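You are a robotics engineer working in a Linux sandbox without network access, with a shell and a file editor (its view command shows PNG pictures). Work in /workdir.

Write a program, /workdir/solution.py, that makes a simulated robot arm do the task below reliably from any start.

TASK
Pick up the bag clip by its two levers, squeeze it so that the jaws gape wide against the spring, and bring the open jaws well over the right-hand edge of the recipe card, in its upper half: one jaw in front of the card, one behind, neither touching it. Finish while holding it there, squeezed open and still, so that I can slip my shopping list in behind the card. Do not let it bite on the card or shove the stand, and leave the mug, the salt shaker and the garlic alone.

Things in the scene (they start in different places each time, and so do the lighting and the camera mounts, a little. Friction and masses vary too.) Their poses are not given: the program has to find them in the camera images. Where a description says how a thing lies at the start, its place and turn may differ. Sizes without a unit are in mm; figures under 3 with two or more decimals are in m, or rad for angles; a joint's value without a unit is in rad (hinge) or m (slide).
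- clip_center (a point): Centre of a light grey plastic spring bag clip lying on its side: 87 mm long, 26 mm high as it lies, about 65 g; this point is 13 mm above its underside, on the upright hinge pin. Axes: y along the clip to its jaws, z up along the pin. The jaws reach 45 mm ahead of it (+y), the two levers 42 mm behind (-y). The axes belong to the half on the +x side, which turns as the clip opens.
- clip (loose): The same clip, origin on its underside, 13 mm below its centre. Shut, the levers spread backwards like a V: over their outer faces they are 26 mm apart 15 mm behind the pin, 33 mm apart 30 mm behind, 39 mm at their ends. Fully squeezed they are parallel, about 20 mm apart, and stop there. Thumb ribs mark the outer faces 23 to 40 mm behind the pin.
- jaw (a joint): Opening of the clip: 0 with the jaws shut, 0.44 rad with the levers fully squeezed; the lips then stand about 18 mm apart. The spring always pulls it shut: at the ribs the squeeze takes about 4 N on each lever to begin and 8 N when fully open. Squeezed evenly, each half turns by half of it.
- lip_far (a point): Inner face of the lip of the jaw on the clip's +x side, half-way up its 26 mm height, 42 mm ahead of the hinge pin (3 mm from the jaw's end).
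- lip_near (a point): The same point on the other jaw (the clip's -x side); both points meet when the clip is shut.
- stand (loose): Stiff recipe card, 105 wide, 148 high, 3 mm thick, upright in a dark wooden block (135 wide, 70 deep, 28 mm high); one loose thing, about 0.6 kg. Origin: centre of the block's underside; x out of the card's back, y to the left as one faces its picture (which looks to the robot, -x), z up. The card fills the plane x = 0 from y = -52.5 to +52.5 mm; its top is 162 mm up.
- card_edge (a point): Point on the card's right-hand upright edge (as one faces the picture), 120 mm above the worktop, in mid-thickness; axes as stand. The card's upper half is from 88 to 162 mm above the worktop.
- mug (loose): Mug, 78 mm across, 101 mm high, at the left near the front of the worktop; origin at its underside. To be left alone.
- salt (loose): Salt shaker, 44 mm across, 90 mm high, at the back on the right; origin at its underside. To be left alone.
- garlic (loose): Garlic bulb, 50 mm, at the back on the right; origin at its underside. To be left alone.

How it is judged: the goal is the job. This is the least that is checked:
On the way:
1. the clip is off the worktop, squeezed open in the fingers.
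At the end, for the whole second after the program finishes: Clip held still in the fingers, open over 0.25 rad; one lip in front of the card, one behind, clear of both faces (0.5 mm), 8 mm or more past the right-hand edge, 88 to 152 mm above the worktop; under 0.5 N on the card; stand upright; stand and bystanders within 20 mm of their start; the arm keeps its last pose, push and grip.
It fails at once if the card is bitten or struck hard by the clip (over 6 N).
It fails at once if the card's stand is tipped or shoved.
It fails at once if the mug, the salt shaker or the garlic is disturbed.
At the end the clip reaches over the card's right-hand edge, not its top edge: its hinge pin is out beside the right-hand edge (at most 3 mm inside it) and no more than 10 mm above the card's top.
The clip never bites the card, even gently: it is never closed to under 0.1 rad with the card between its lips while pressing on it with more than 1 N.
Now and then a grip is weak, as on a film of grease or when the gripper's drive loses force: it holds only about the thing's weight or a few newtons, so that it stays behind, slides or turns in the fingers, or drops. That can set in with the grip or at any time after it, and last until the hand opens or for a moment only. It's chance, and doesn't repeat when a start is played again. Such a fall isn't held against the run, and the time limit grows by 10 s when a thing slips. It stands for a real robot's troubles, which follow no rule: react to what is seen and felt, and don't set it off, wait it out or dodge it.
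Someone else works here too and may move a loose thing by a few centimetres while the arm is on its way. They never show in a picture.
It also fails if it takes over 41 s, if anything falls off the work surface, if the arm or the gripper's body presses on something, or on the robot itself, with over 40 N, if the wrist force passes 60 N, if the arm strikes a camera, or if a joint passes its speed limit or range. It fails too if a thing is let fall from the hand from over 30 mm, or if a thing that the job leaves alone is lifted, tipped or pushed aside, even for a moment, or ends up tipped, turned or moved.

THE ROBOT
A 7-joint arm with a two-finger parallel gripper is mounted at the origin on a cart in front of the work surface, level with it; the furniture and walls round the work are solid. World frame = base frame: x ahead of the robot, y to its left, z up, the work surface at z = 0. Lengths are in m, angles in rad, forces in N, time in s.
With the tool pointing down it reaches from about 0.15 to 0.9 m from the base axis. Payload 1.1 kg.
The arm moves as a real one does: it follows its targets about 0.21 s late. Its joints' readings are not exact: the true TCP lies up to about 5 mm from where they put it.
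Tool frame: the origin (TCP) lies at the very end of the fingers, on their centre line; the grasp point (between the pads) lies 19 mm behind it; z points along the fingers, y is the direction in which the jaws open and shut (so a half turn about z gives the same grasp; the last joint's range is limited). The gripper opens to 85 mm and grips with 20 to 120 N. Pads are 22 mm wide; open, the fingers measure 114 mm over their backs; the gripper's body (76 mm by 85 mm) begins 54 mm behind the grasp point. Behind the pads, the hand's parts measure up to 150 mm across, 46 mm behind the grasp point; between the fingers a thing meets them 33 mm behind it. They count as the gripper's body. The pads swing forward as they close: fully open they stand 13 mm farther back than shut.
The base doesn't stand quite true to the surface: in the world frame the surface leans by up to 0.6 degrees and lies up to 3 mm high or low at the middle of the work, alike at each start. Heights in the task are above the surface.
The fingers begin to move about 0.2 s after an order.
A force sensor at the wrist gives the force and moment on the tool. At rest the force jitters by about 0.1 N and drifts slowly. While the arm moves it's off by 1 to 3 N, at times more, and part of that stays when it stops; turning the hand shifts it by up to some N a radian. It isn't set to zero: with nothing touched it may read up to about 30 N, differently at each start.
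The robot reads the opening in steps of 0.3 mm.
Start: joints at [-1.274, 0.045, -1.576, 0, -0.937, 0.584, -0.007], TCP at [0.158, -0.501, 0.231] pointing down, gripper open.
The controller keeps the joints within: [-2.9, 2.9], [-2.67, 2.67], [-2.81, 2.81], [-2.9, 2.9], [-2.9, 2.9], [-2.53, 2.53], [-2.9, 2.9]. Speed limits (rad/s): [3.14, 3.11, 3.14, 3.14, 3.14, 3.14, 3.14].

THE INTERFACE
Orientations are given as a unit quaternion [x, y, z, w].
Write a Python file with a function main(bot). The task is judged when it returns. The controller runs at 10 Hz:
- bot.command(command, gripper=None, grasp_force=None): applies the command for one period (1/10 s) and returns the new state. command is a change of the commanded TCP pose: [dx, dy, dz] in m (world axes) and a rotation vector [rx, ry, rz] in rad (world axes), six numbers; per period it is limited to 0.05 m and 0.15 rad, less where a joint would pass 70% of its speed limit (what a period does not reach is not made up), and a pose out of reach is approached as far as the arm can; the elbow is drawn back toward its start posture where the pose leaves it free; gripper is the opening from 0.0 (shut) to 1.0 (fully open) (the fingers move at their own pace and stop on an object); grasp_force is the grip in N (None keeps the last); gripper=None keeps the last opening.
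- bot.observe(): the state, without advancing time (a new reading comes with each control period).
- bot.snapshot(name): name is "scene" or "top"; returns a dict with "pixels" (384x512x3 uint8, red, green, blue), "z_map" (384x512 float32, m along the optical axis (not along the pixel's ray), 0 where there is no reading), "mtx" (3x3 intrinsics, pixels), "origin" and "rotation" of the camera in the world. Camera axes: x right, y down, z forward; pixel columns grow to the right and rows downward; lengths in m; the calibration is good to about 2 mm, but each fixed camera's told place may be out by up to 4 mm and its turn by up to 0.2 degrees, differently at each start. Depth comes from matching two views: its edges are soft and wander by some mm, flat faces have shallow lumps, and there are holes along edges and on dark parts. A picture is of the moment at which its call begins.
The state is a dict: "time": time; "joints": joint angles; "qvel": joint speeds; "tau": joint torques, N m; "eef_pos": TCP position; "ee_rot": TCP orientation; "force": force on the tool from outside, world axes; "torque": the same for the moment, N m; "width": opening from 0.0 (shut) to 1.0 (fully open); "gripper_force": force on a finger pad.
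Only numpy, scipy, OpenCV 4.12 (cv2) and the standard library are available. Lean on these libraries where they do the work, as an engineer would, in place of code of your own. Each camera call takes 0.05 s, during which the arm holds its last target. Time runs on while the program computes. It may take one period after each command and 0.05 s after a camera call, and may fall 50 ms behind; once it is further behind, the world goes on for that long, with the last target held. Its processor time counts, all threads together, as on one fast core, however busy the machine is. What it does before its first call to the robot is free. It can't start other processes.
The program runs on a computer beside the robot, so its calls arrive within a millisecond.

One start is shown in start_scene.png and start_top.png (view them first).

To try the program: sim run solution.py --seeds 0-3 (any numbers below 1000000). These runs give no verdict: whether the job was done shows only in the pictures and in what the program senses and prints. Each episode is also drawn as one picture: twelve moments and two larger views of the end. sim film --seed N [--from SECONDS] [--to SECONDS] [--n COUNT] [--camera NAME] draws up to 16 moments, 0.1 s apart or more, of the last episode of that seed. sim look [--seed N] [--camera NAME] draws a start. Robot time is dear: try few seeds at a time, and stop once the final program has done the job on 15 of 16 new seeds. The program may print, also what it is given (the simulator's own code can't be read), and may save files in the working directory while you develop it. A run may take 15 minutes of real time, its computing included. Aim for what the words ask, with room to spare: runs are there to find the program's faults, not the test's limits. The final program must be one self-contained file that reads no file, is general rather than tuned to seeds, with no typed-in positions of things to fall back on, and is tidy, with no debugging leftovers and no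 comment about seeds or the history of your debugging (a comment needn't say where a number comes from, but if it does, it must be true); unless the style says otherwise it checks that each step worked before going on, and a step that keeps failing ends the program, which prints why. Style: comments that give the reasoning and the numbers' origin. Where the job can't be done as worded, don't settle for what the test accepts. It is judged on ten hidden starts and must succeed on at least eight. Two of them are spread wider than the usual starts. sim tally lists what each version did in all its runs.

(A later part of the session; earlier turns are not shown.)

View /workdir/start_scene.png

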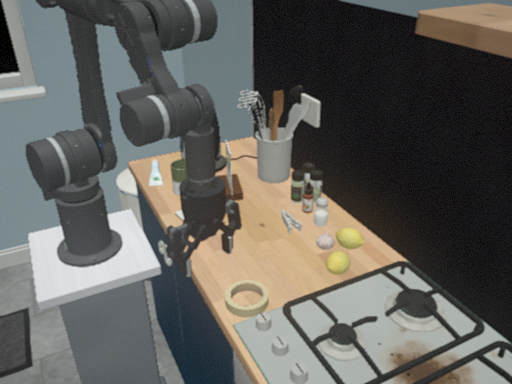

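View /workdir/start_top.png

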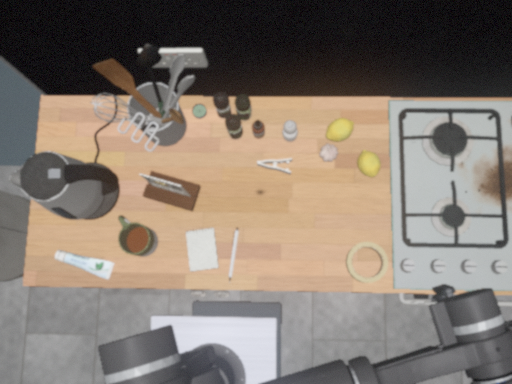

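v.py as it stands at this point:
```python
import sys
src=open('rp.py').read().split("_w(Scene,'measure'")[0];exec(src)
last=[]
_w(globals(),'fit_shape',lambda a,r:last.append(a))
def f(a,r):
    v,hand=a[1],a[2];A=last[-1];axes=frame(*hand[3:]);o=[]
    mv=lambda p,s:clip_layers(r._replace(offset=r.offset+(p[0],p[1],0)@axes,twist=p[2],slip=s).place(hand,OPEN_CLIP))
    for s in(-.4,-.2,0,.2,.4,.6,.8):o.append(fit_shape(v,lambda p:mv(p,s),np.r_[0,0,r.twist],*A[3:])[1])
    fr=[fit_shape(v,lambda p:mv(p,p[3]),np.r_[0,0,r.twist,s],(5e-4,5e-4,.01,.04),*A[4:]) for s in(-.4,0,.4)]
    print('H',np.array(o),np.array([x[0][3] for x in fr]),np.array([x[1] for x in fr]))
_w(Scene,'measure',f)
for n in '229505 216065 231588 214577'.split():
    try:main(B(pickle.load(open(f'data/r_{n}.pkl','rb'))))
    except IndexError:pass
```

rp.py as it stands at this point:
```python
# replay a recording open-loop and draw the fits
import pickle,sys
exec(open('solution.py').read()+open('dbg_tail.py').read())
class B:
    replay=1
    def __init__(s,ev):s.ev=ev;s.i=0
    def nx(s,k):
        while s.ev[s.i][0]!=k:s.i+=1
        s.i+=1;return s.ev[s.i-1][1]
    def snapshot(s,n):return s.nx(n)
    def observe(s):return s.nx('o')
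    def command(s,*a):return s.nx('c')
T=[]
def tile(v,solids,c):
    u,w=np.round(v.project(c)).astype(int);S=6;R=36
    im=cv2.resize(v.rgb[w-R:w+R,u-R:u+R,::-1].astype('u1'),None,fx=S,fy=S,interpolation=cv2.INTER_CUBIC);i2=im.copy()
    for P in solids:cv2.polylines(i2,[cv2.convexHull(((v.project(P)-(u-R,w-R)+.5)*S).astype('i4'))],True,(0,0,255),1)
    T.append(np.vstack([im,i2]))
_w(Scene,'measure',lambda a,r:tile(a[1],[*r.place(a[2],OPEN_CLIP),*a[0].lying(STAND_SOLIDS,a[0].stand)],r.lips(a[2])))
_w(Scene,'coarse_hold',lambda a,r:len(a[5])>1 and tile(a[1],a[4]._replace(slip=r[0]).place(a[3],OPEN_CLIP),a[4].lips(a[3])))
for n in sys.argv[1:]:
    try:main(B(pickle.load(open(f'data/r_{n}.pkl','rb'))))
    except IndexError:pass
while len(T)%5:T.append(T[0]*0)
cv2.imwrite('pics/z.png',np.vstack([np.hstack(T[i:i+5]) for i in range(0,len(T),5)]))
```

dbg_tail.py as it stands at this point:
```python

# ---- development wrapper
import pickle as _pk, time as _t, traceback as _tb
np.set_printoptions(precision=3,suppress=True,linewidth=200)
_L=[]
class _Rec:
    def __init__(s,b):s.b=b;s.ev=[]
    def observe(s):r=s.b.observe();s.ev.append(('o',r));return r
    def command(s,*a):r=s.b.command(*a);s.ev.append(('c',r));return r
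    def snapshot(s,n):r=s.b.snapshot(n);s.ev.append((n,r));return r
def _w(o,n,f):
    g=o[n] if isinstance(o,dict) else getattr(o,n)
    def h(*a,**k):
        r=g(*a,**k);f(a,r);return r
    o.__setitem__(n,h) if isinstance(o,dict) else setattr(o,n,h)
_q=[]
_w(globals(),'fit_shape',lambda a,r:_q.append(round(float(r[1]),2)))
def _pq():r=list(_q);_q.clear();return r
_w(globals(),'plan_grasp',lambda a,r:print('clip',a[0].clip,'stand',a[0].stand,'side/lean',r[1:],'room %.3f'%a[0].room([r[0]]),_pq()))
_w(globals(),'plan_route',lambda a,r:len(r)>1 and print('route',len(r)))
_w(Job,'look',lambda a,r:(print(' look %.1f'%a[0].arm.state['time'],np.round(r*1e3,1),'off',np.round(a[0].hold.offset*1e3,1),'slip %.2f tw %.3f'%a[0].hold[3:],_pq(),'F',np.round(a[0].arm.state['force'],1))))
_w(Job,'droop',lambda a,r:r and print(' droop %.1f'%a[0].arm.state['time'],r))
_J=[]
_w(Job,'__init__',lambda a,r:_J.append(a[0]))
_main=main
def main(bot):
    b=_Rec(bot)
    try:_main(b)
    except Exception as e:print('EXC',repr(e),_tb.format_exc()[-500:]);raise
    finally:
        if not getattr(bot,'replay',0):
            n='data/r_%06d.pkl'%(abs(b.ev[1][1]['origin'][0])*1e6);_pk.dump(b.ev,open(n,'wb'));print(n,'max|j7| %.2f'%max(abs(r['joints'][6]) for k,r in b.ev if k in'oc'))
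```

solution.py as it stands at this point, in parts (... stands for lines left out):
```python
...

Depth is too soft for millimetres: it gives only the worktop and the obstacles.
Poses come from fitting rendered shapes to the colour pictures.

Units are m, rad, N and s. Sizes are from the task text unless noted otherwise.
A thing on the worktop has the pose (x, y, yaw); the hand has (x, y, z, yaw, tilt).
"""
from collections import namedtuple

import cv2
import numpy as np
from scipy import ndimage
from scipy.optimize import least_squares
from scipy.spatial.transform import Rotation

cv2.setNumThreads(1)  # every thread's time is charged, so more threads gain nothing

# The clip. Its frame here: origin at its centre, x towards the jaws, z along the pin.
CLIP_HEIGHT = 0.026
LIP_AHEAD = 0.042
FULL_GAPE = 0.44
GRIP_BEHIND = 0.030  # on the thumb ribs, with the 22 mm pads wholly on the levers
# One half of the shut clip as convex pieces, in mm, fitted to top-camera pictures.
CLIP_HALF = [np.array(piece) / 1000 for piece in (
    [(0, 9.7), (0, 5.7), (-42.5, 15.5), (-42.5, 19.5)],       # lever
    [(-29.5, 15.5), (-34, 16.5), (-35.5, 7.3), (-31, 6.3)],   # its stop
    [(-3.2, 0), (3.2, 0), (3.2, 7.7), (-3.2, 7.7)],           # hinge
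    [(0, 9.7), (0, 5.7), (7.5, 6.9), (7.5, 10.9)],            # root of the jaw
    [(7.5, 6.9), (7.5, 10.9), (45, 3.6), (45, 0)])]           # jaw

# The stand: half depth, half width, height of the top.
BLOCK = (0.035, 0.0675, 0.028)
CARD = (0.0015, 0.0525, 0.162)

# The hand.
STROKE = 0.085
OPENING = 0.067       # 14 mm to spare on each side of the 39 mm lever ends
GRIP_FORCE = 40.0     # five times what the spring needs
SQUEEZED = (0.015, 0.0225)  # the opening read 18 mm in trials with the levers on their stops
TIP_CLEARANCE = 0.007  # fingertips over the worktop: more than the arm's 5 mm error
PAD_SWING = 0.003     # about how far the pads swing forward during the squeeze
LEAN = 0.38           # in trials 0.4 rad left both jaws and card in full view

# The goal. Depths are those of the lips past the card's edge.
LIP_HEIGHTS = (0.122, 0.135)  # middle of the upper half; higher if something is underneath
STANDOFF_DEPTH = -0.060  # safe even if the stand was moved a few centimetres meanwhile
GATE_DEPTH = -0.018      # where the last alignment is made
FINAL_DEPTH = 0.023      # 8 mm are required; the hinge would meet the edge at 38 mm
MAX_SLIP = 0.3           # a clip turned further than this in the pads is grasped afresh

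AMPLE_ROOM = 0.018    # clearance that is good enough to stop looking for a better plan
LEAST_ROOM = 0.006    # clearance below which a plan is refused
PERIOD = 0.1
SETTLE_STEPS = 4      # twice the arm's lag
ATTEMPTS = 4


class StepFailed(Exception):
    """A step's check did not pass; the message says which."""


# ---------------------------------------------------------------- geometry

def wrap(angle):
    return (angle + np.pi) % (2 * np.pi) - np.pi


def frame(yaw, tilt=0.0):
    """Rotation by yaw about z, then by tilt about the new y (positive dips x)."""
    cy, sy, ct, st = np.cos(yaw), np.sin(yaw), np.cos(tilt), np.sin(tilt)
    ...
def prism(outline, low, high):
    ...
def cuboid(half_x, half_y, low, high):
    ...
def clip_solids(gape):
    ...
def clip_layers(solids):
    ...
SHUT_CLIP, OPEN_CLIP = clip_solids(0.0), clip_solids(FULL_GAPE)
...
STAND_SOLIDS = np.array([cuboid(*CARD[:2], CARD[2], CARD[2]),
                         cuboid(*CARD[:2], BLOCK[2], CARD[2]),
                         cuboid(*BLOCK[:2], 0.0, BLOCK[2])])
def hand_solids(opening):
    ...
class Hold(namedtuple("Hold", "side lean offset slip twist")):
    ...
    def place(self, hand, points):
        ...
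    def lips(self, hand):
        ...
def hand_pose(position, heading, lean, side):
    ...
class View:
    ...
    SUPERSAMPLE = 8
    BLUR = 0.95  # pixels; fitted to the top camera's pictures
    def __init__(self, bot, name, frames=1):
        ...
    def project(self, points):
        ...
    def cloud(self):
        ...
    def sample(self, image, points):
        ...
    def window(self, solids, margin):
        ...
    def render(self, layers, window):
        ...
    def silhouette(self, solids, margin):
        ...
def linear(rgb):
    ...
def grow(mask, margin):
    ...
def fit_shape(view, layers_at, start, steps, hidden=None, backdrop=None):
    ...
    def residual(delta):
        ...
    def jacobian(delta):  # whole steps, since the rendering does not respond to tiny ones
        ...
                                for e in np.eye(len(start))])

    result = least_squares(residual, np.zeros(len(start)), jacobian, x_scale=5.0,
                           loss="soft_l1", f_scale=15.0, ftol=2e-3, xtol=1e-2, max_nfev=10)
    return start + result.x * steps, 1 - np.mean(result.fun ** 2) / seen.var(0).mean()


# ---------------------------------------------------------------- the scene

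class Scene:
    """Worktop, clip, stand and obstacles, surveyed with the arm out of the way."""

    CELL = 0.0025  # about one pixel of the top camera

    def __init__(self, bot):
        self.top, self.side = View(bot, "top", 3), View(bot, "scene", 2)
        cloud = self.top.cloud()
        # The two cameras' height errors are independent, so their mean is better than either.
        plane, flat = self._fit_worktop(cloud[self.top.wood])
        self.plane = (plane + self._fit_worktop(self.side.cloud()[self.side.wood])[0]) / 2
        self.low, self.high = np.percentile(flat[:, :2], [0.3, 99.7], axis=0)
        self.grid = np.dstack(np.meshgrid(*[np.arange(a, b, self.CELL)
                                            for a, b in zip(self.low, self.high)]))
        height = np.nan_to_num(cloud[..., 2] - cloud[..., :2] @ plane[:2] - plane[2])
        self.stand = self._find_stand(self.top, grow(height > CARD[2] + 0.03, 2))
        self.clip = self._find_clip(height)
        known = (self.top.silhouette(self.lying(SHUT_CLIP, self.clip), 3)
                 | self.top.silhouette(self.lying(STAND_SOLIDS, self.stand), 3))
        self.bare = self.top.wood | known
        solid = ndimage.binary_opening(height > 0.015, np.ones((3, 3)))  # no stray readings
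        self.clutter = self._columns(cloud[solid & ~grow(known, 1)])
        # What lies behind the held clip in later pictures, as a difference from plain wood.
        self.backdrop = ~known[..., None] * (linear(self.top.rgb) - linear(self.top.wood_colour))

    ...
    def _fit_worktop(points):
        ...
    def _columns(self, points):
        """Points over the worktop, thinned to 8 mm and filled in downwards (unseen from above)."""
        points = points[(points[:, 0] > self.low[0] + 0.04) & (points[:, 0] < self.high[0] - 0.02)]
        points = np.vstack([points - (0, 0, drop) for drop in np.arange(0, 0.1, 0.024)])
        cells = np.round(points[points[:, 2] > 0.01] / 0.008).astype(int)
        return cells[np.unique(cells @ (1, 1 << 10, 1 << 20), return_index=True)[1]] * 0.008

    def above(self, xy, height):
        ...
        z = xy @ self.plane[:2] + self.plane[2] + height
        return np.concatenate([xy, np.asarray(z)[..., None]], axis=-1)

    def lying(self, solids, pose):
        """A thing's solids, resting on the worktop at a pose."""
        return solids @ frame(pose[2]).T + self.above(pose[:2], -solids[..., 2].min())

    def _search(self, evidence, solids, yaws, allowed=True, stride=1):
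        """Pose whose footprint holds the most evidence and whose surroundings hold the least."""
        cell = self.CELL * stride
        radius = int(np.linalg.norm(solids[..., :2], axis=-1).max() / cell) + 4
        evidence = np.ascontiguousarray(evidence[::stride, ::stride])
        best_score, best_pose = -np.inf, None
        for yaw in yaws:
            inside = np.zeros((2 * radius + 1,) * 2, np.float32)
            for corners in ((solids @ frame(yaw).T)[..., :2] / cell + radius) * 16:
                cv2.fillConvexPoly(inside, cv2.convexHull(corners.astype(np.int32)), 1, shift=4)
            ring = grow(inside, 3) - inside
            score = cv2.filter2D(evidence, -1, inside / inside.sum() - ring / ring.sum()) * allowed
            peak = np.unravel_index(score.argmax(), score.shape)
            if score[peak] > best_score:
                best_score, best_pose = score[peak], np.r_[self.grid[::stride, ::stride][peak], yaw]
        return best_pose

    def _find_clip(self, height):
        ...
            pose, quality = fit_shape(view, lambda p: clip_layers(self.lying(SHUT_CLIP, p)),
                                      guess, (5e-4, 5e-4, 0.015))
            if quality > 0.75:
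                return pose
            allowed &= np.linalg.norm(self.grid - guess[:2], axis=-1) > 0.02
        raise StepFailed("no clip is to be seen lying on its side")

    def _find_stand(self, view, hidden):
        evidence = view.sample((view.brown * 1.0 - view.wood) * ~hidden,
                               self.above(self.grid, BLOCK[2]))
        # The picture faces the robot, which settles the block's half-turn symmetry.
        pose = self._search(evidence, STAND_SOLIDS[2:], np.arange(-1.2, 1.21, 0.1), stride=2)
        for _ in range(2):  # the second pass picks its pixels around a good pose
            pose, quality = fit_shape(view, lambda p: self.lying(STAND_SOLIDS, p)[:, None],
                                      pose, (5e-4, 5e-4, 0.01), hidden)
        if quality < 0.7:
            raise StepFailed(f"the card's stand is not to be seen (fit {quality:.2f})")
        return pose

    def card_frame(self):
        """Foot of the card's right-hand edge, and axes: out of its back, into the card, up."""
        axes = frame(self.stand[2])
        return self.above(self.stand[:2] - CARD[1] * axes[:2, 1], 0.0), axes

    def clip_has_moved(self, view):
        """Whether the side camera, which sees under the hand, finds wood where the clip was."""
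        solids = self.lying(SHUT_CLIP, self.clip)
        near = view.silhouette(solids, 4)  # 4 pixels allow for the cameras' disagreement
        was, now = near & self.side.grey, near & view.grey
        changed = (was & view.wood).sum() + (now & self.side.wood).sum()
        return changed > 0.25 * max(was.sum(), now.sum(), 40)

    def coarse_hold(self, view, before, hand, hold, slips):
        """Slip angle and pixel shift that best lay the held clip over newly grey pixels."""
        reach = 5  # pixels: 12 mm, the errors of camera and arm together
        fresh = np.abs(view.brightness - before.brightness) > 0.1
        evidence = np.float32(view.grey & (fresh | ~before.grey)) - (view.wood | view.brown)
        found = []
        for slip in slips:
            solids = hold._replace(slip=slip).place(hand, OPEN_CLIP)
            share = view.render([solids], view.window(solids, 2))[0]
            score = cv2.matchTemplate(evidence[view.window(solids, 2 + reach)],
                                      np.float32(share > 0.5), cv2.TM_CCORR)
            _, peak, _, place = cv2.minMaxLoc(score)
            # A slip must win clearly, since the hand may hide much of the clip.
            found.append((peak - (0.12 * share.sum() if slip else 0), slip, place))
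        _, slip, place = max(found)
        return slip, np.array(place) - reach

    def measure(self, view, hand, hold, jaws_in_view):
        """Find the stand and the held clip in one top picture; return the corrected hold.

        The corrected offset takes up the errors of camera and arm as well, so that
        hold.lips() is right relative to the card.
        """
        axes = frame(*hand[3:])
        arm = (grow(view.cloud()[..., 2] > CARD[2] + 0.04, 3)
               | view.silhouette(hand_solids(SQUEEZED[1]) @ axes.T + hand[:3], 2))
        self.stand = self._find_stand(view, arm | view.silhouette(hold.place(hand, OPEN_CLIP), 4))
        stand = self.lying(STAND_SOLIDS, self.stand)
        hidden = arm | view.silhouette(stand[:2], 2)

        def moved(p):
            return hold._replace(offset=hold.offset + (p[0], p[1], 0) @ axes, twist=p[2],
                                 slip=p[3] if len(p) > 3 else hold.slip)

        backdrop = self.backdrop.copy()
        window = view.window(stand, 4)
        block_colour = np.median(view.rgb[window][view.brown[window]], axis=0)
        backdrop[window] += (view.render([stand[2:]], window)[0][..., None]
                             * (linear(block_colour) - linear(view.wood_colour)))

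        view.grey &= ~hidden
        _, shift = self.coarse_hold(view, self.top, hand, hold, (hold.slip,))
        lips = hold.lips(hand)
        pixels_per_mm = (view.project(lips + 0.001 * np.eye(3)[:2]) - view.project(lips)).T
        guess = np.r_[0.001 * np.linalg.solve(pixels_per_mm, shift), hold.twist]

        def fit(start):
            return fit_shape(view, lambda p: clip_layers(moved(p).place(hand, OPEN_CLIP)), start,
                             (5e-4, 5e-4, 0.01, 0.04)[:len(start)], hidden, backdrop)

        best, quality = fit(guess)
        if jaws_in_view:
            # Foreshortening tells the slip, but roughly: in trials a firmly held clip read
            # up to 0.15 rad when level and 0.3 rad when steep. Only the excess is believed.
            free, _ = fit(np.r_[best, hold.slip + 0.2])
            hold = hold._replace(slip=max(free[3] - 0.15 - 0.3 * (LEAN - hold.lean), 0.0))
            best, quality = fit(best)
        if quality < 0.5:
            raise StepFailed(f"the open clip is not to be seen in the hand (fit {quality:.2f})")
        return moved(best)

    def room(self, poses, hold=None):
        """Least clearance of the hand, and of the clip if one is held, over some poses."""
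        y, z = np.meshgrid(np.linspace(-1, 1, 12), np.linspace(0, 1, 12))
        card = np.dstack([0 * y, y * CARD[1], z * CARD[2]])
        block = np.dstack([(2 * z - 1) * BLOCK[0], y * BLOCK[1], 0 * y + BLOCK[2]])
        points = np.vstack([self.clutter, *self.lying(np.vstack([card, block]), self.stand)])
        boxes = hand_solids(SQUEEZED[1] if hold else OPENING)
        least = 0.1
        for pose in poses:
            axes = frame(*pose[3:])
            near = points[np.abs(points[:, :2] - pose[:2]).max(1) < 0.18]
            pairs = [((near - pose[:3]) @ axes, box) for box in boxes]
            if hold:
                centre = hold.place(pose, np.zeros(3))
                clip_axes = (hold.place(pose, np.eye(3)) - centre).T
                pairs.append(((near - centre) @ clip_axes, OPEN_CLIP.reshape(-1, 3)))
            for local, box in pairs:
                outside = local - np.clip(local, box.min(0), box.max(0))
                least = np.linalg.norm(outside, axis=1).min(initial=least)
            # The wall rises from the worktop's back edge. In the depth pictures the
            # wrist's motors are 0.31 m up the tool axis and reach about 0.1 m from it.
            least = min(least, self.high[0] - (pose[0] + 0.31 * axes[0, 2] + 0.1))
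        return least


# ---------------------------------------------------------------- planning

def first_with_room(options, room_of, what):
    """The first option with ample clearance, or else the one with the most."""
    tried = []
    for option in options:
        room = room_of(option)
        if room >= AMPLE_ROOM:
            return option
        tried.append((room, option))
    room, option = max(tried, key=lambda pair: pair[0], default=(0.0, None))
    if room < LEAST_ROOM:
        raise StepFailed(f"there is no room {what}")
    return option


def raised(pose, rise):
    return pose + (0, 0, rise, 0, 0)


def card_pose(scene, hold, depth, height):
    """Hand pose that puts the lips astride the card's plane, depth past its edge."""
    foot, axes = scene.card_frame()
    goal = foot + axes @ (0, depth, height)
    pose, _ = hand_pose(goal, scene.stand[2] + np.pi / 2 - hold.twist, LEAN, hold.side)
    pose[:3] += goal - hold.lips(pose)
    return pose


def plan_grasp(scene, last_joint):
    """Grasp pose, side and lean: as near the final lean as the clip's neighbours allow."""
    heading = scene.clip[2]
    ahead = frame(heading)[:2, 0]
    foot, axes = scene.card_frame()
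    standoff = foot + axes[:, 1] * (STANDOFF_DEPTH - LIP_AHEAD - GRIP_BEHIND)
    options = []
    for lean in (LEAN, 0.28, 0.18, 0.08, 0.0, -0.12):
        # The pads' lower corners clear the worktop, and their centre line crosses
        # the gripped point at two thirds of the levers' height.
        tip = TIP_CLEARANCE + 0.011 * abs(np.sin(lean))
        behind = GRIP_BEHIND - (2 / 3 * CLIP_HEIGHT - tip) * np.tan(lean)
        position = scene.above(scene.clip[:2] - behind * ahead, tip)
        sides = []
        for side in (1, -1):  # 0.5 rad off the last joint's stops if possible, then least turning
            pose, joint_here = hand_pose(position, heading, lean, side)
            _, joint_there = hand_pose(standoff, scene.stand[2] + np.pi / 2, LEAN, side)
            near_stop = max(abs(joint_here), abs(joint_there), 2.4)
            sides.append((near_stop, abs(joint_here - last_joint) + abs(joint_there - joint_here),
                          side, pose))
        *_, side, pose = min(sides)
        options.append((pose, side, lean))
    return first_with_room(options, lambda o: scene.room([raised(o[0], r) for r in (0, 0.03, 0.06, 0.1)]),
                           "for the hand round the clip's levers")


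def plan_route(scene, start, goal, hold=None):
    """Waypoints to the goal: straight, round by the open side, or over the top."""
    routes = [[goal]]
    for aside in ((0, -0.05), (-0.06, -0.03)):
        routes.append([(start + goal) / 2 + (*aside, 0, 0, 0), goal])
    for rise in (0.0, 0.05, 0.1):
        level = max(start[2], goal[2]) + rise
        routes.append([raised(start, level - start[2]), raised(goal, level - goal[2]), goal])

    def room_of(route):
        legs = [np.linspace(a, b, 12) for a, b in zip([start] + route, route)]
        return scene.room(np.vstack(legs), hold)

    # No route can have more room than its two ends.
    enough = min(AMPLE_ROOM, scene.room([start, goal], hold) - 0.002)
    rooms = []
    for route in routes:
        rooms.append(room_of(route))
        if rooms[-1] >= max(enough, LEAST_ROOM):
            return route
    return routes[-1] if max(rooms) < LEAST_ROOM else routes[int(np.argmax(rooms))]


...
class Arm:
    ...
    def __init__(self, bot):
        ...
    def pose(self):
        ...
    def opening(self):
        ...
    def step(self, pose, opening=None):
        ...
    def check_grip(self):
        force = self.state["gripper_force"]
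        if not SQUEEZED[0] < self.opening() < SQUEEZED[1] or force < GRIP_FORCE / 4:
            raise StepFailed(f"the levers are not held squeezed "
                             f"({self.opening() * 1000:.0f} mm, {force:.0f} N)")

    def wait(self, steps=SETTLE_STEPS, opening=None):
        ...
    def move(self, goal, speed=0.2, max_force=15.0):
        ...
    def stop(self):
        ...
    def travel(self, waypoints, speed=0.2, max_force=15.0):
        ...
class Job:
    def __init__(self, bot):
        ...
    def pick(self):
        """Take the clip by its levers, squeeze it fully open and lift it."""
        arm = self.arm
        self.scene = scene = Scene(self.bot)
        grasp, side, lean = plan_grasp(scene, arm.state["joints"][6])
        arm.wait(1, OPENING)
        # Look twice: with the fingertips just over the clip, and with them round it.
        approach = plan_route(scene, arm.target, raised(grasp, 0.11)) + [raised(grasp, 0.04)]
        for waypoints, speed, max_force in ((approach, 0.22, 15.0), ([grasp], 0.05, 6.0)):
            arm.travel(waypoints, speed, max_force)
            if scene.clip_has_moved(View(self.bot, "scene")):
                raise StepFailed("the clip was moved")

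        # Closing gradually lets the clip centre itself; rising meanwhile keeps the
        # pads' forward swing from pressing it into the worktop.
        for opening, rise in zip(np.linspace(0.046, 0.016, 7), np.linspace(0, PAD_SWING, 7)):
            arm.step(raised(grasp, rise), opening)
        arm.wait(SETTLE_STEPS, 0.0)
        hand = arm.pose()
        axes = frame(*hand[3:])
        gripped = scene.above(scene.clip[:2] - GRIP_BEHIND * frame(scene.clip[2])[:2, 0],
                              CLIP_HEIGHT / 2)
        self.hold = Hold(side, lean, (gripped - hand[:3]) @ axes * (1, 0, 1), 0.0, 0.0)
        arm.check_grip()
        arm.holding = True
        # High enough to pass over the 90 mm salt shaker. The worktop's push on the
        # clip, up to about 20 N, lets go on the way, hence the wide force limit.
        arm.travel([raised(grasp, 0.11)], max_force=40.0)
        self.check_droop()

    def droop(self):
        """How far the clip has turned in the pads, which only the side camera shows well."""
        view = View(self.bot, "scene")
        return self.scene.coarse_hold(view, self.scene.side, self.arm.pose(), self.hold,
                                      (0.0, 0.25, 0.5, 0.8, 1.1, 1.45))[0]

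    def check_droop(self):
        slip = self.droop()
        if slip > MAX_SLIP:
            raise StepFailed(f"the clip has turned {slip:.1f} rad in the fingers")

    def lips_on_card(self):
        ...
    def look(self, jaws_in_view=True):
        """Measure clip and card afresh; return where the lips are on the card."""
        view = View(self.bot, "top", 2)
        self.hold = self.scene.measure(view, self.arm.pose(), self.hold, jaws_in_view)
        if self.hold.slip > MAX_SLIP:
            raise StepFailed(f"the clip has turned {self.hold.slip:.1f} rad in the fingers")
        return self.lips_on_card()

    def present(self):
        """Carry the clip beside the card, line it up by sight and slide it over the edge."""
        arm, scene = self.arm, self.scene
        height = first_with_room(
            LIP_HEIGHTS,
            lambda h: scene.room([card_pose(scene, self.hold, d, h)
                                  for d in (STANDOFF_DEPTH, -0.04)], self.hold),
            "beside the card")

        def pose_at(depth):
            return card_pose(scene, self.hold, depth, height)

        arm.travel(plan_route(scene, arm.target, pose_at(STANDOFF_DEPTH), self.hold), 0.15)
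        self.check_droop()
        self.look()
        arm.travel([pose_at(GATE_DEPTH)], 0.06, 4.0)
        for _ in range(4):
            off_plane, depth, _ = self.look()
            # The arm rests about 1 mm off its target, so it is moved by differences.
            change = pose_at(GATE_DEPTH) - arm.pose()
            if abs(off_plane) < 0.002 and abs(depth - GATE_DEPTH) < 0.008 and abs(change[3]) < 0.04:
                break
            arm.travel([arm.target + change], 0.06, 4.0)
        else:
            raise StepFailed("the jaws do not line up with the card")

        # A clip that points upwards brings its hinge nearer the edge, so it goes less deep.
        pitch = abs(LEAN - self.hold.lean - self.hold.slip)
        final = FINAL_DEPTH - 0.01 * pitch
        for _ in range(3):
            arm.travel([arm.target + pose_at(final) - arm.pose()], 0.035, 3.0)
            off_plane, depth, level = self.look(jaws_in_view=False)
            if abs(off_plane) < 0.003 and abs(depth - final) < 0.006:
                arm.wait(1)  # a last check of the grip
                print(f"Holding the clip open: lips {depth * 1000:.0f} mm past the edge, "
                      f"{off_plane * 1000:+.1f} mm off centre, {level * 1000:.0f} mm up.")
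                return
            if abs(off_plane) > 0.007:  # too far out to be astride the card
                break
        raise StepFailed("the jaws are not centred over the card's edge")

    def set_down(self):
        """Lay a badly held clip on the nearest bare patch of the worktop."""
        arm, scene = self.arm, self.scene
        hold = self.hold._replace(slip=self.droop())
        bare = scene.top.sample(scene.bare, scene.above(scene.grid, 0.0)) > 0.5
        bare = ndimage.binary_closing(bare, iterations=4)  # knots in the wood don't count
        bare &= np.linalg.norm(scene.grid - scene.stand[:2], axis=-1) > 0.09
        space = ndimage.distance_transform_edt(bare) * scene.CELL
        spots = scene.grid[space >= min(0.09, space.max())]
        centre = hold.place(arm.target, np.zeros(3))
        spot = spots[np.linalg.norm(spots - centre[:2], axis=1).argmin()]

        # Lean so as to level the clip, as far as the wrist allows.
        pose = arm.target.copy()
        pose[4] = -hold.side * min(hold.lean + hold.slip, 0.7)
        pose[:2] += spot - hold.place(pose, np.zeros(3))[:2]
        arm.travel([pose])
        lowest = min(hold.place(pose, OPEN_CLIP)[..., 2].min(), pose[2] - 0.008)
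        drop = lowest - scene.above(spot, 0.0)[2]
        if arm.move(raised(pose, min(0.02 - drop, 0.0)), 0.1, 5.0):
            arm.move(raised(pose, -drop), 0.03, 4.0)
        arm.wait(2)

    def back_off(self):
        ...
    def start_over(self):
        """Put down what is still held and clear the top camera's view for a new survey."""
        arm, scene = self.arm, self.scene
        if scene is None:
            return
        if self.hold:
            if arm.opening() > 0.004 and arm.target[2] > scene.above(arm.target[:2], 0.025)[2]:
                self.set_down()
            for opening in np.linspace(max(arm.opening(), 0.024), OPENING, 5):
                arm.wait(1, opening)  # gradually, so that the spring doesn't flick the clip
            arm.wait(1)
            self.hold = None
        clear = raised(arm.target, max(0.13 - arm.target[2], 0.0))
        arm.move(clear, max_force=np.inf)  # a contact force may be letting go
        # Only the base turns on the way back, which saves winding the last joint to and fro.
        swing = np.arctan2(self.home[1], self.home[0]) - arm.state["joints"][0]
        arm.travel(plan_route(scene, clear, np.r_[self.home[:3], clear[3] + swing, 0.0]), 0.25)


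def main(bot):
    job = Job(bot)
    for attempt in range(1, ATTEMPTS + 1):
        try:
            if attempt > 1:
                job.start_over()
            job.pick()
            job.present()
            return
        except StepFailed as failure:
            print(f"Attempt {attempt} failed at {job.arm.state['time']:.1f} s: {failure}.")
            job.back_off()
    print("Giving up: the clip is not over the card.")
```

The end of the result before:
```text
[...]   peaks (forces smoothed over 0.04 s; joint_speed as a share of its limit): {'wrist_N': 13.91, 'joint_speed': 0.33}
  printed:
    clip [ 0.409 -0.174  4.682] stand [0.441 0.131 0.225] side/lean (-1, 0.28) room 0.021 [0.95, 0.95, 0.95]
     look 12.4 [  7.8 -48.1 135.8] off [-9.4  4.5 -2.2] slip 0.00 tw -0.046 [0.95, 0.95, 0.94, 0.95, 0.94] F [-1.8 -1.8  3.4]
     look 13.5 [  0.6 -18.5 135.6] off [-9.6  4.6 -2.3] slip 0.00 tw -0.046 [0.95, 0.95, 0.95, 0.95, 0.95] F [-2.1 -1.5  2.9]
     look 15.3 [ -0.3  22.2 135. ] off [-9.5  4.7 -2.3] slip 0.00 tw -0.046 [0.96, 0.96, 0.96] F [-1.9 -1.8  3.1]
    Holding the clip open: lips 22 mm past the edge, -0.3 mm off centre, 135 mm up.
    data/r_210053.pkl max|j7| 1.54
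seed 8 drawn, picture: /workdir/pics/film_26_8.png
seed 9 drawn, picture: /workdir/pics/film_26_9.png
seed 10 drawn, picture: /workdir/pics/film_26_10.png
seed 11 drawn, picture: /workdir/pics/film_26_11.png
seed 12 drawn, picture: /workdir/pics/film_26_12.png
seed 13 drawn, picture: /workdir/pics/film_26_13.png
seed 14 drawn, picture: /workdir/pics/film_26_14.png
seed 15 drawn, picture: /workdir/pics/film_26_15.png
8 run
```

```bash
cd /workdir; cat > v.py <<'E'
import pickle,numpy as np,cv2
def get(n,cam,t):
    tt=0
    for k,r in pickle.load(open(f'data/r_{n}.pkl','rb')):
        if k=='c':tt=r['time']
        if k==cam and tt>=t:return r['pixels'][...,::-1]
L=[get('206151','scene',13.3)[110:260,200:400],get('206151','scene',21)[110:260,200:400],get('201355','top',5)[150:300,260:460],get('232070','top',21.3)[90:240,90:290],get('232070','top',23.1)[90:240,90:290],get('209386','top',12.4)[110:260,210:410],get('209386','top',0)[110:260,210:410],get('210053','top',0)[110:260,130:330],get('210053','top',15)[110:260,130:330]]
cv2.imwrite('pics/z.png',cv2.resize(np.vstack([np.hstack(L[i:i+3]) for i in(0,3,6)]),None,fx=3,fy=3,interpolation=2))
E
python3 v.py
```

View /workdir/pics/z.png

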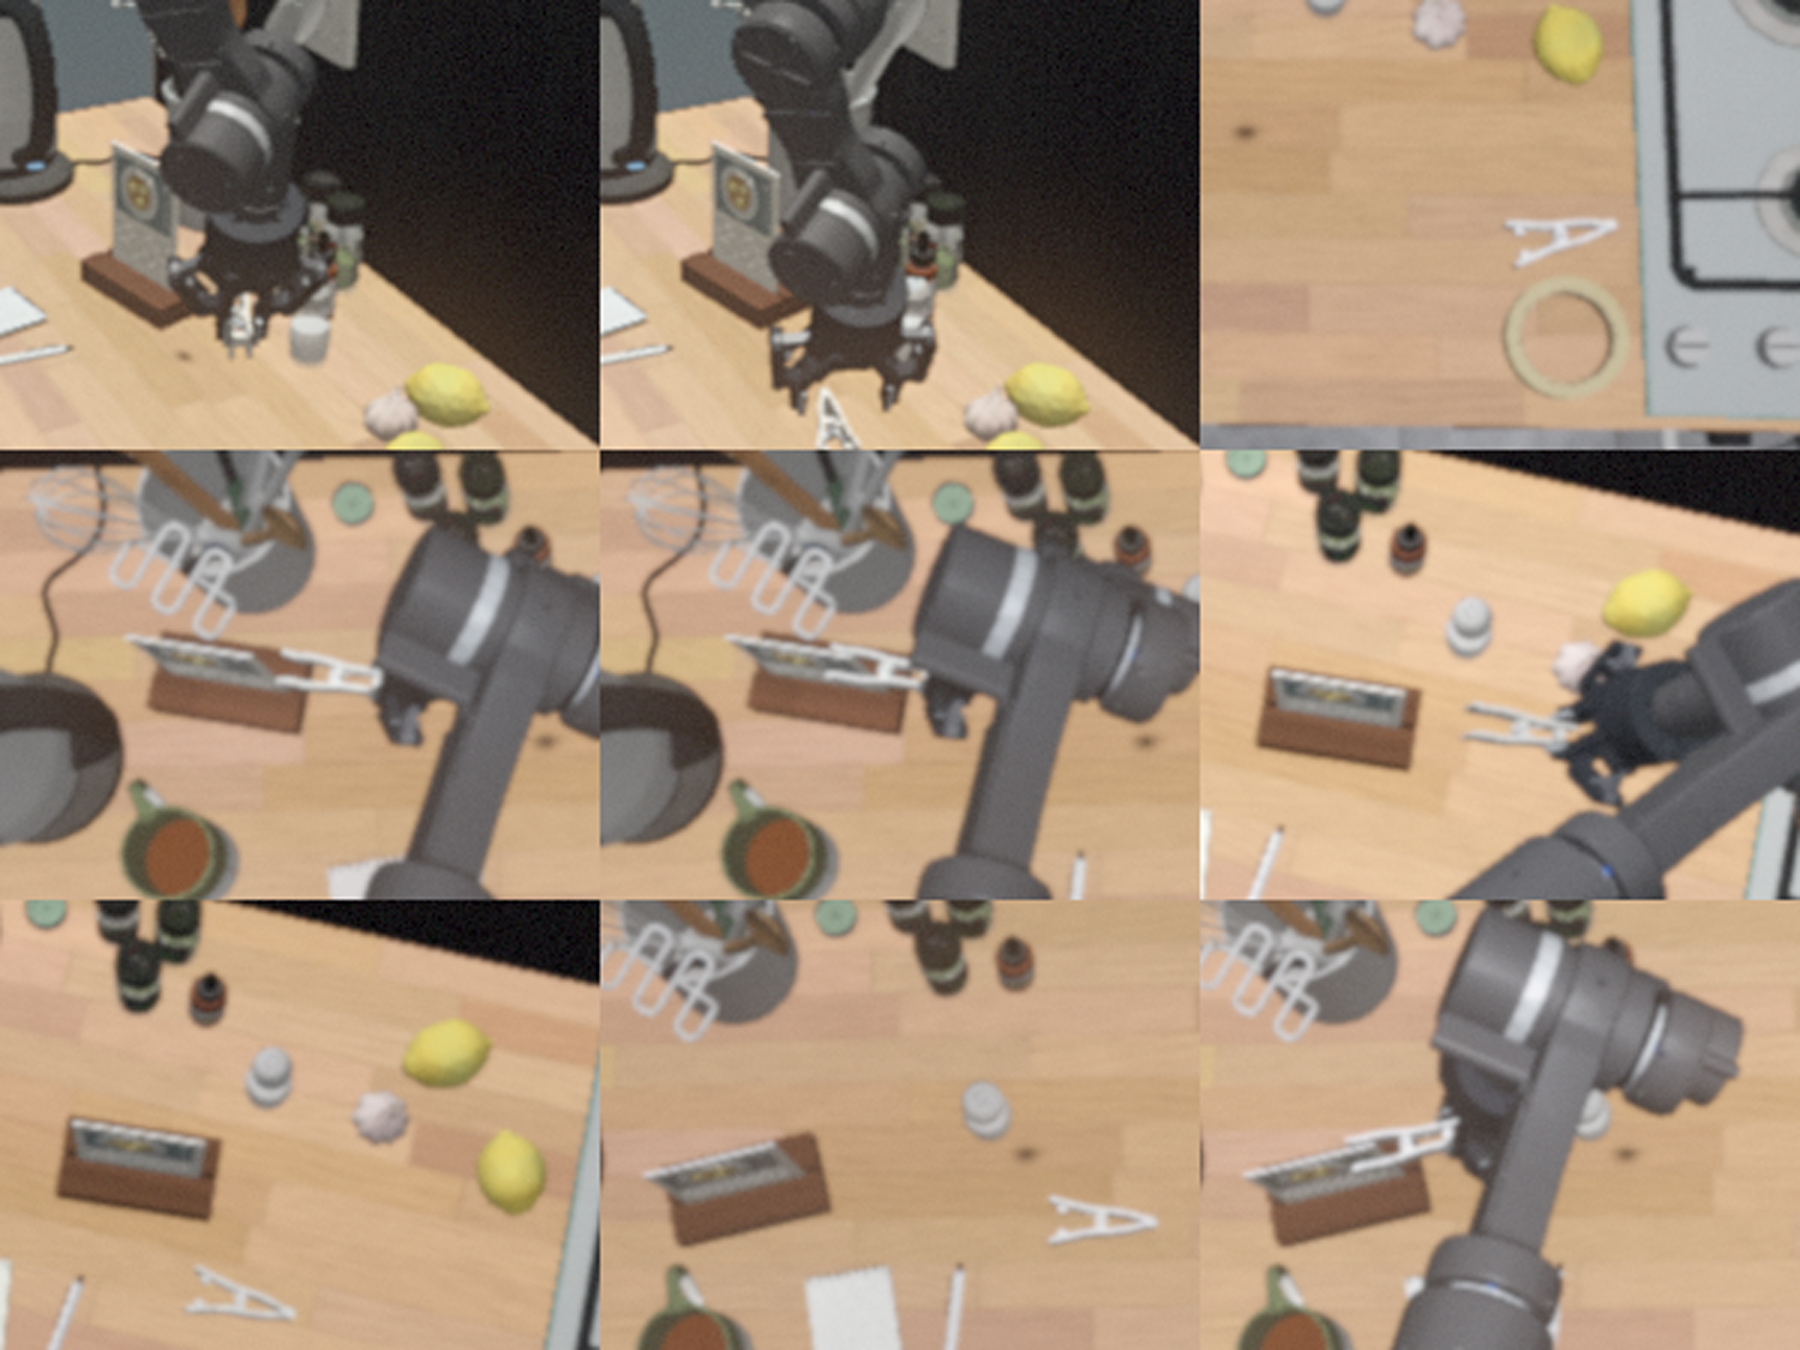

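```bash
cd /workdir; python3 - <<'E'
s=open('solution.py').read()
def r(a,b,n=1):
    global s
    assert s.count(a)==n,(a,s.count(a))
    s=s.replace(a,b)
def between(a,b,new):
    global s
    i=s.index(a);j=s.index(b,i);s=s[:i]+new+s[j:]
r("LEAN = 0.38           # in trials 0.4 rad left both jaws and card in full view\n",
  "# Over many trial grasps the fingers stood about this far from where the joints put them.\nARM_BIAS = np.array([0.003, 0.0035])\n")
r("OPENING = 0.067       # 14 mm to spare on each side of the 39 mm lever ends","SPARE = 0.014         # between each open pad and its lever's end\nOPENING = LEVER_SPAN + 2 * SPARE")
r("FULL_GAPE = 0.44\n","LEVER_SPAN = 0.039\nFULL_GAPE = 0.44\n")
r("LEAST_ROOM = 0.006 ","LEAST_ROOM = 0.003 ")
r('''the message says which."""
''','''the message says which."""


class GripFailed(StepFailed):
    """The clip is not held as it should be, and has to be grasped afresh."""
''')
# final lean
r("        self.clip = self._find_clip(height)\n",'''        self.clip = self._find_clip(height)
        # The hand's lean at the card. The further left of the camera the card is, the
        # more of the clip the arm hides; these leans kept it in view in trials.
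        self.lean = max(0.31 + 0.43 * (self.card_frame()[0][1] - self.top.origin[1]), 0.3)
''')
r("(LEAN - hold.lean), 0.0))","(self.lean - hold.lean), 0.0))")
r("hold.twist, LEAN,","hold.twist, scene.lean,")
r("abs(LEAN - self","abs(scene.lean - self")
between("    def _find_stand","    def card_frame",'''    def _find_stand(self, view, hidden, last=None):
        """The stand's pose. Its last one, if known, is tried first and narrows the search."""
        def fit(pose):
            for _ in range(2):  # the second pass picks its pixels around a good pose
                pose, quality = fit_shape(view, lambda p: self.lying(STAND_SOLIDS, p)[:, None],
                                          pose, (5e-4, 5e-4, 0.01), hidden)
            return pose, quality

        pose, quality = None, 0.0
        allowed = np.ones(self.grid.shape[:2], bool)
        if last is not None:
            pose, quality = fit(last)
            allowed = np.linalg.norm(self.grid - last[:2], axis=-1) < 0.08
        evidence = view.sample((view.brown * 1.0 - view.wood) * ~hidden,
                               self.above(self.grid, BLOCK[2]))
        allowed &= cv2.blur(np.maximum(evidence, 0), (25, 25)) > 0.15  # some brown within 30 mm
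        for _ in range(3):
            if quality > 0.87:  # right fits gave 0.91 or more in trials
                break
            # The picture faces the robot, which settles the block's half-turn symmetry.
            guess = self._search(evidence, STAND_SOLIDS[2:], np.arange(-1.0, 1.01, 0.1), allowed, 2)
            pose, quality = max((pose, quality), fit(guess), key=lambda found: found[1])
            allowed &= np.linalg.norm(self.grid - guess[:2], axis=-1) > 0.03
        if quality < 0.7:
            raise StepFailed(f"the card's stand is not to be seen (fit {quality:.2f})")
        return pose

''')
r("yaws, allowed=True, stride=1","yaws, allowed, stride=1")
r("ring / ring.sum()) * allowed","ring / ring.sum())\n            score *= allowed[::stride, ::stride]")
r("self.stand = self._find_stand(view, arm | view.silhouette(hold.place(hand, OPEN_CLIP), 4))","clip = view.silhouette(hold.place(hand, OPEN_CLIP), 4)\n        self.stand = self._find_stand(view, arm | clip, self.stand)")
between("    def coarse_hold","    def measure",'''    def droop(self, view, hand, hold):
        """How far the side camera shows the jaws to have turned down in the pads."""
        slips = (0.0, 0.25, 0.5, 0.8, 1.1, 1.45)
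        matches = [match_clip(view, self.side, hold._replace(slip=slip).place(hand, OPEN_CLIP))
                   for slip in slips]
        # From some sides the hand hides the jaws, which proves nothing. So a slip is only
        # believed if the background shows where a firmly held clip would be.
        if matches[0].missing < 0.12:
            return 0.0
        return slips[np.argmax([match.score for match in matches])]

''')
r('''

# ---------------------------------------------------------------- the scene
''','''

Match = namedtuple("Match", "score shift missing")


def match_clip(view, before, solids):
    """Slide the held clip's outline over the pixels that have turned grey since the survey.

    Gives the best score, its shift in pixels, and the share of the outline that shows background.
    """
    reach = 5  # pixels: 12 mm, the errors of camera and arm together
    same = (np.abs(view.brightness - before.brightness) < 0.1) & before.grey
    background = view.wood | view.brown
    evidence = np.float32(view.grey & ~same) - background
    outline = np.float32(view.render([solids], view.window(solids, 2))[0] > 0.5)
    window = view.window(solids, 2 + reach)
    _, score, _, (u, v) = cv2.minMaxLoc(cv2.matchTemplate(evidence[window], outline, cv2.TM_CCORR))
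    missing = cv2.matchTemplate(np.float32(background[window]), outline, cv2.TM_CCORR)[v, u]
    return Match(score, np.array([u, v]) - reach, missing / outline.sum())


# ---------------------------------------------------------------- the scene
''')
r("_, shift = self.coarse_hold(view, self.top, hand, hold, (hold.slip,))","shift = match_clip(view, self.top, hold.place(hand, OPEN_CLIP)).shift")
between("    def droop(self):","    def check_droop",'''    def droop(self):
        return self.scene.droop(View(self.bot, "scene"), self.arm.pose(), self.hold)

''')
r('StepFailed(f"the clip has turned','GripFailed(f"the clip has turned',2)
r('StepFailed(f"the levers','GripFailed(f"the levers')
r('StepFailed(f"the open clip','GripFailed(f"the open clip')
r("def room(self, poses, hold=None):","def room(self, poses, hold=None, opening=OPENING):")
r("if hold else OPENING)","if hold else opening)")
r('''        cells = np.round(points[points[:, 2] > 0.01] / 0.008).astype(int)
        return cells[np.unique(cells @ (1, 1 << 10, 1 << 20), return_index=True)[1]] * 0.008''','''        points = points[points[:, 2] > 0.01]
        cells = np.round(points / 0.008).astype(int) @ (1, 1 << 10, 1 << 20)
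        return points[np.unique(cells, return_index=True)[1]]''')
between("def first_with_room","def raised",'''def roomiest(options, room_of, enough=AMPLE_ROOM):
    """The first option with enough clearance, or else the one with most; and its clearance."""
    tried = []
    for option in options:
        tried.append((option, room_of(option)))
        if tried[-1][1] >= enough:
            break
    return max(tried, key=lambda pair: pair[1])


''')
between("def plan_grasp","def plan_route",'''Grasp = namedtuple("Grasp", "pose side lean opening spare")


def grasp_options(scene, last_joint):
    """Grasps on the levers, best first: centred and with the final lean, then more cramped."""
    heading = scene.clip[2]
    foot, axes = scene.card_frame()
    standoff = foot + axes[:, 1] * (STANDOFF_DEPTH - LIP_AHEAD - GRIP_BEHIND)
    spares = [(SPARE, SPARE), (0.009, SPARE), (SPARE, 0.009), (0.005, 0.01), (0.01, 0.005)]
    for (left, right), back, lean in product(spares, (0.0, 0.005), np.linspace(scene.lean, -0.1, 6)):
        # The pads' lower corners clear the worktop, and their centre line crosses
        # the gripped point at two thirds of the levers' height.
        tip = TIP_CLEARANCE + 0.011 * abs(np.sin(lean))
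        behind = GRIP_BEHIND + back - (2 / 3 * CLIP_HEIGHT - tip) * np.tan(lean)
        position = scene.above(scene.clip[:2] + frame(heading)[:2, :2] @ (-behind, (left - right) / 2), tip)

        def cost(side):  # keep the last joint 0.5 rad off its stops, then turn it least
            here = hand_pose(position, heading, lean, side)[1]
            there = hand_pose(standoff, scene.stand[2] + np.pi / 2, scene.lean, side)[1]
            return max(abs(here), abs(there), 2.4), abs(here - last_joint) + abs(there - here)

        side = min((1, -1), key=cost)
        yield Grasp(hand_pose(position, heading, lean, side)[0], side, lean,
                    LEVER_SPAN + left + right, min(left, right))


def plan_grasp(scene, last_joint):
    def room_of(grasp):
        descent = [raised(grasp.pose, rise) for rise in (0, 0.03, 0.06, 0.1)]
        # Room won from a neighbour is lost to the clip, which matters a little less.
        return min(scene.room(descent, opening=grasp.opening), grasp.spare + 0.005)

    grasp, room = roomiest(grasp_options(scene, last_joint), room_of)
    if room < LEAST_ROOM:
        raise StepFailed("there is no room for the hand round the clip's levers")
    return grasp


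''')
between("    enough = min(AMPLE_ROOM, scene","\n\n# ------",'''    return roomiest(routes, room_of, min(AMPLE_ROOM, 0.9 * scene.room([start, goal], hold)))[0]
''')
r("from collections import namedtuple\n","from collections import namedtuple\nfrom itertools import product\n")
r('''grasp, side, lean = plan_grasp(scene, arm.state["joints"][6])
        arm.wait(1, OPENING)''','''grasp, side, lean, opening, _ = plan_grasp(scene, arm.state["joints"][6])
        grasp[:2] -= ARM_BIAS
        arm.wait(1, opening)''')
r("(approach, 0.22,","(approach, 0.3,");r("0.0]), 0.25)","0.0]), 0.3)")
between("        gripped = scene.above","        self.hold = Hold",'''        gripped = scene.clip[:2] - GRIP_BEHIND * frame(scene.clip[2])[:2, 0] - ARM_BIAS
        gripped = scene.above(gripped, CLIP_HEIGHT / 2)
''')
between("        height = first_with_room","        def pose_at",'''        height, room = roomiest(LIP_HEIGHTS, lambda h: scene.room(
            [card_pose(scene, self.hold, depth, h) for depth in (STANDOFF_DEPTH, -0.03)], self.hold))
        if room < 2 * LEAST_ROOM:  # a level grasp would keep the levers higher
            raise GripFailed("there is no room beside the card for the clip as it is held")

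''')
between("def main(bot)","    print(\"Giving up",'''def main(bot):
    job = Job(bot)
    well_held = False
    for attempt in range(1, ATTEMPTS + 1):
        try:
            if not well_held:
                job.start_over()
                job.pick()
                well_held = True
            job.present()
            return
        except StepFailed as failure:
            print(f"Attempt {attempt} failed at {job.arm.state['time']:.1f} s: {failure}.")
            well_held = well_held and not isinstance(failure, GripFailed)
            job.back_off()
''')
r("        arm, scene = self.arm, self.scene\n        height, room","        arm, scene = self.arm, self.scene\n        arm.holding = True\n        height, room")
open('solution.py','w').write(s)
E
sed -i "s/'side\/lean',r\[1:\],'room %.3f'%a\[0\].room(\[r\[0\]\])/'grasp',np.array(r[1:]),'L %.2f room %.3f'%(a[0].lean,a[0].room([r[0]],None,r[3]))/" dbg_tail.py
sed -i "s/^_w(Scene,'coarse_hold'.*/_w(Scene,'droop',lambda a,r:tile(a[1],a[3]._replace(slip=r).place(a[2],OPEN_CLIP),a[3].lips(a[2])))/" rp.py
cat > off2.py <<'E'
# every recorded survey: plan again; and the side check after the first lift that follows
import pickle,glob,time
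exec(open('solution.py').read()+open('dbg_tail.py').read())
class B:
    def __init__(s,ev):s.ev=list(ev)
    def snapshot(s,n):return s.ev.pop(0)[1]
for f in sorted(glob.glob('data/r_*')):
    ev=pickle.load(open(f,'rb'));k=[e[0] for e in ev];sc=None
    for i in range(len(ev)):
        if k[i] in('o','c'):st=ev[i][1]
        if k[i:i+5]==['top']*3+['scene']*2:
            print(f[7:13],end=' ');t=time.process_time();sc=Scene(B(ev[i:i+5]))
            try:g=plan_grasp(sc,0)
            except StepFailed as e:print(e)
            lean=None
        if k[i]=='c' and st['gripper_force']>30 and lean is None:
            ax=Rotation.from_quat(st['ee_rot']).as_matrix();side=np.sign(ax[:,0]@frame(sc.clip[2])[:,0]);lean=side*np.arcsin(ax[2,0])
        if k[i]=='scene' and st['gripper_force']>30:
            ax=Rotation.from_quat(st['ee_rot']).as_matrix();h=np.r_[st['eef_pos'],np.arctan2(ax[1,0],ax[0,0]),-np.arcsin(ax[2,0])];v=View(B(ev[i:]),'scene')
            print('    missing',np.array([match_clip(v,sc.side,Hold(side,lean,np.zeros(3),s,0).place(h,OPEN_CLIP)).missing for s in(0,-.5,-1)]),[sc.droop(v,h,Hold(side,lean+s,np.zeros(3),0,0)) for s in (0,-.5,-1)])
E
python3 off2.py
```

```text
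201355 clip [ 0.401 -0.371  4.91 ] stand [ 0.542  0.009 -0.257] grasp [1.    0.082 0.067 0.014] L 0.36 room 0.015 [0.95, 0.95, 0.93]
201355 there is no room for the hand round the clip's levers
201355 there is no room for the hand round the clip's levers
201355 there is no room for the hand round the clip's levers
206151 clip [ 0.436 -0.263  1.134] stand [0.487 0.009 0.23 ] grasp [-1.     0.349  0.067  0.014] L 0.35 room 0.056 [0.95, 0.95, 0.94, 0.95, 0.95, 0.94, 0.95, 0.95, 0.94, 0.96, 0.96, 0.93]
206151 clip [ 0.445 -0.25   1.134] stand [0.486 0.009 0.23 ] grasp [-1.     0.349  0.067  0.014] L 0.35 room 0.057 [0.96, 0.96, 0.93]
    missing [0.261 0.31  0.319] [0.8, 1.1, 1.45]
    missing [0.253 0.307 0.34 ] [0.8, 1.1, 1.45]
206151 clip [ 0.443 -0.257  1.2  ] stand [0.486 0.009 0.23 ] grasp [-1.     0.349  0.067  0.014] L 0.35 room 0.051 [0.96, 0.96, 0.94]
    missing [0.221 0.252 0.283] [0.8, 1.1, 1.1]
    missing [0.012 0.043 0.015] [0.0, 0.0, 0.0]
207418 clip [ 0.396 -0.178  5.757] stand [0.449 0.086 0.284] grasp [1.    0.388 0.067 0.014] L 0.39 room 0.100 [0.93, 0.93, 0.92]
    missing [0.025 0.298 0.535] [0.0, 0.5, 1.1]
    missing [0.044 0.256 0.   ] [0.0, 0.5, 0.0]
209386 clip [ 0.379 -0.192  4.694] stand [ 0.47  -0.083  0.075] grasp [-1.     0.313  0.062  0.009] L 0.31 room 0.015 [0.96, 0.96, 0.92]
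    missing [0.01  0.032 0.   ] [0.0, 0.0, 0.0]
    missing [0.05  0.043 0.017] [0.0, 0.0, 0.0]
210053 clip [ 0.409 -0.174  4.682] stand [0.441 0.131 0.225] grasp [-1.     0.31   0.067  0.014] L 0.41 room 0.023 [0.95, 0.95, 0.95]
    missing [0.057 0.134 0.265] [0.0, 0.5, 1.1]
    missing [0.014 0.146 0.063] [0.0, 0.5, 0.0]
213292 clip [ 0.475 -0.264  2.996] stand [ 0.463  0.088 -0.258] grasp [-1.     0.292  0.067  0.014] L 0.39 room 0.027 [0.96, 0.96, 0.95]
    missing [0.059 0.331 0.172] [0.0, 0.5, 1.1]
    missing [0.149 0.165 0.142] [0.0, 0.5, 1.1]
214577 clip [ 0.433 -0.113  3.759] stand [0.472 0.086 0.038] grasp [-1.    -0.001  0.067  0.014] L 0.39 room 0.023 [0.93, 0.93, 0.93]
    missing [0.007 0.109 0.237] [0.0, 0.0, 1.1]
    missing [0.039 0.081 0.044] [0.0, 0.0, 0.0]
216065 clip [ 0.48  -0.342  4.736] stand [ 0.463  0.006 -0.324] grasp [1.    0.354 0.067 0.014] L 0.35 room 0.036 [0.97, 0.97, 0.89]
216065 clip [ 0.496 -0.351  4.736] stand [ 0.463  0.005 -0.324] grasp [1.    0.354 0.067 0.014] L 0.35 room 0.028 [0.97, 0.97, 0.89]
    missing [0.037 0.278 0.179] [0.0, 0.8, 1.1]
    missing [0.078 0.091 0.083] [0.0, 0.0, 0.0]
219547 clip [ 0.43  -0.291  2.595] stand [ 0.465  0.068 -0.144] grasp [-1.     0.378  0.067  0.014] L 0.38 room 0.038 [0.95, 0.95, 0.95]
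    missing [0.064 0.326 0.572] [0.0, 0.5, 1.1]
    missing [0.057 0.111 0.177] [0.0, 0.0, 1.1]
229505 clip [ 0.501 -0.244  4.943] stand [ 0.517 -0.062 -0.388] grasp [1.    0.234 0.067 0.014] L 0.32 room 0.025 [0.95, 0.95, 0.9]
    missing [0.01  0.116 0.091] [0.0, 0.0, 0.0]
    missing [0.077 0.067 0.045] [0.0, 0.0, 0.0]
231588 clip [ 0.442 -0.213  3.162] stand [ 0.486 -0.032 -0.316] grasp [-1.     0.338  0.067  0.014] L 0.34 room 0.021 [0.96, 0.96, 0.94]
231588 clip [ 0.429 -0.192  3.164] stand [ 0.486 -0.032 -0.316] grasp [-1.     0.338  0.067  0.014] L 0.34 room 0.029 [0.95, 0.96, 0.93]
    missing [0.007 0.211 0.363] [0.0, 0.5, 1.1]
    missing [0.009 0.026 0.   ] [0.0, 0.0, 0.0]
231780 clip [ 0.463 -0.295  5.957] stand [0.503 0.15  0.356] grasp [1.    0.414 0.067 0.014] L 0.41 room 0.063 [0.96, 0.96, 0.92]
    missing [0.02  0.156 0.339] [0.0, 0.5, 1.1]
    missing [0.003 0.003 0.006] [0.0, 0.0, 0.0]
232070 clip [ 0.446 -0.1    4.6  ] stand [ 0.533  0.163 -0.192] grasp [-1.     0.425  0.067  0.014] L 0.43 room 0.086 [0.93, 0.93, 0.97]
232070 clip [ 0.428 -0.127  4.602] stand [ 0.533  0.163 -0.193] grasp [-1.     0.425  0.067  0.014] L 0.43 room 0.092 [0.93, 0.93, 0.95]
    missing [0.141 0.308 0.285] [0.25, 0.8, 1.1]
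    missing [0.017 0.023 0.004] [0.0, 0.0, 0.0]
    missing [0.019 0.083 0.112] [0.0, 0.0, 0.0]
232070 clip [ 0.503 -0.019  1.407] stand [ 0.533  0.163 -0.193] grasp [-1.     0.425  0.067  0.014] L 0.43 room 0.046 [0.93, 0.93, 0.94]
    missing [0.015 0.05  0.016] [0.0, 0.0, 0.0]
    missing [0.039 0.097 0.071] [0.0, 0.0, 0.0]
```

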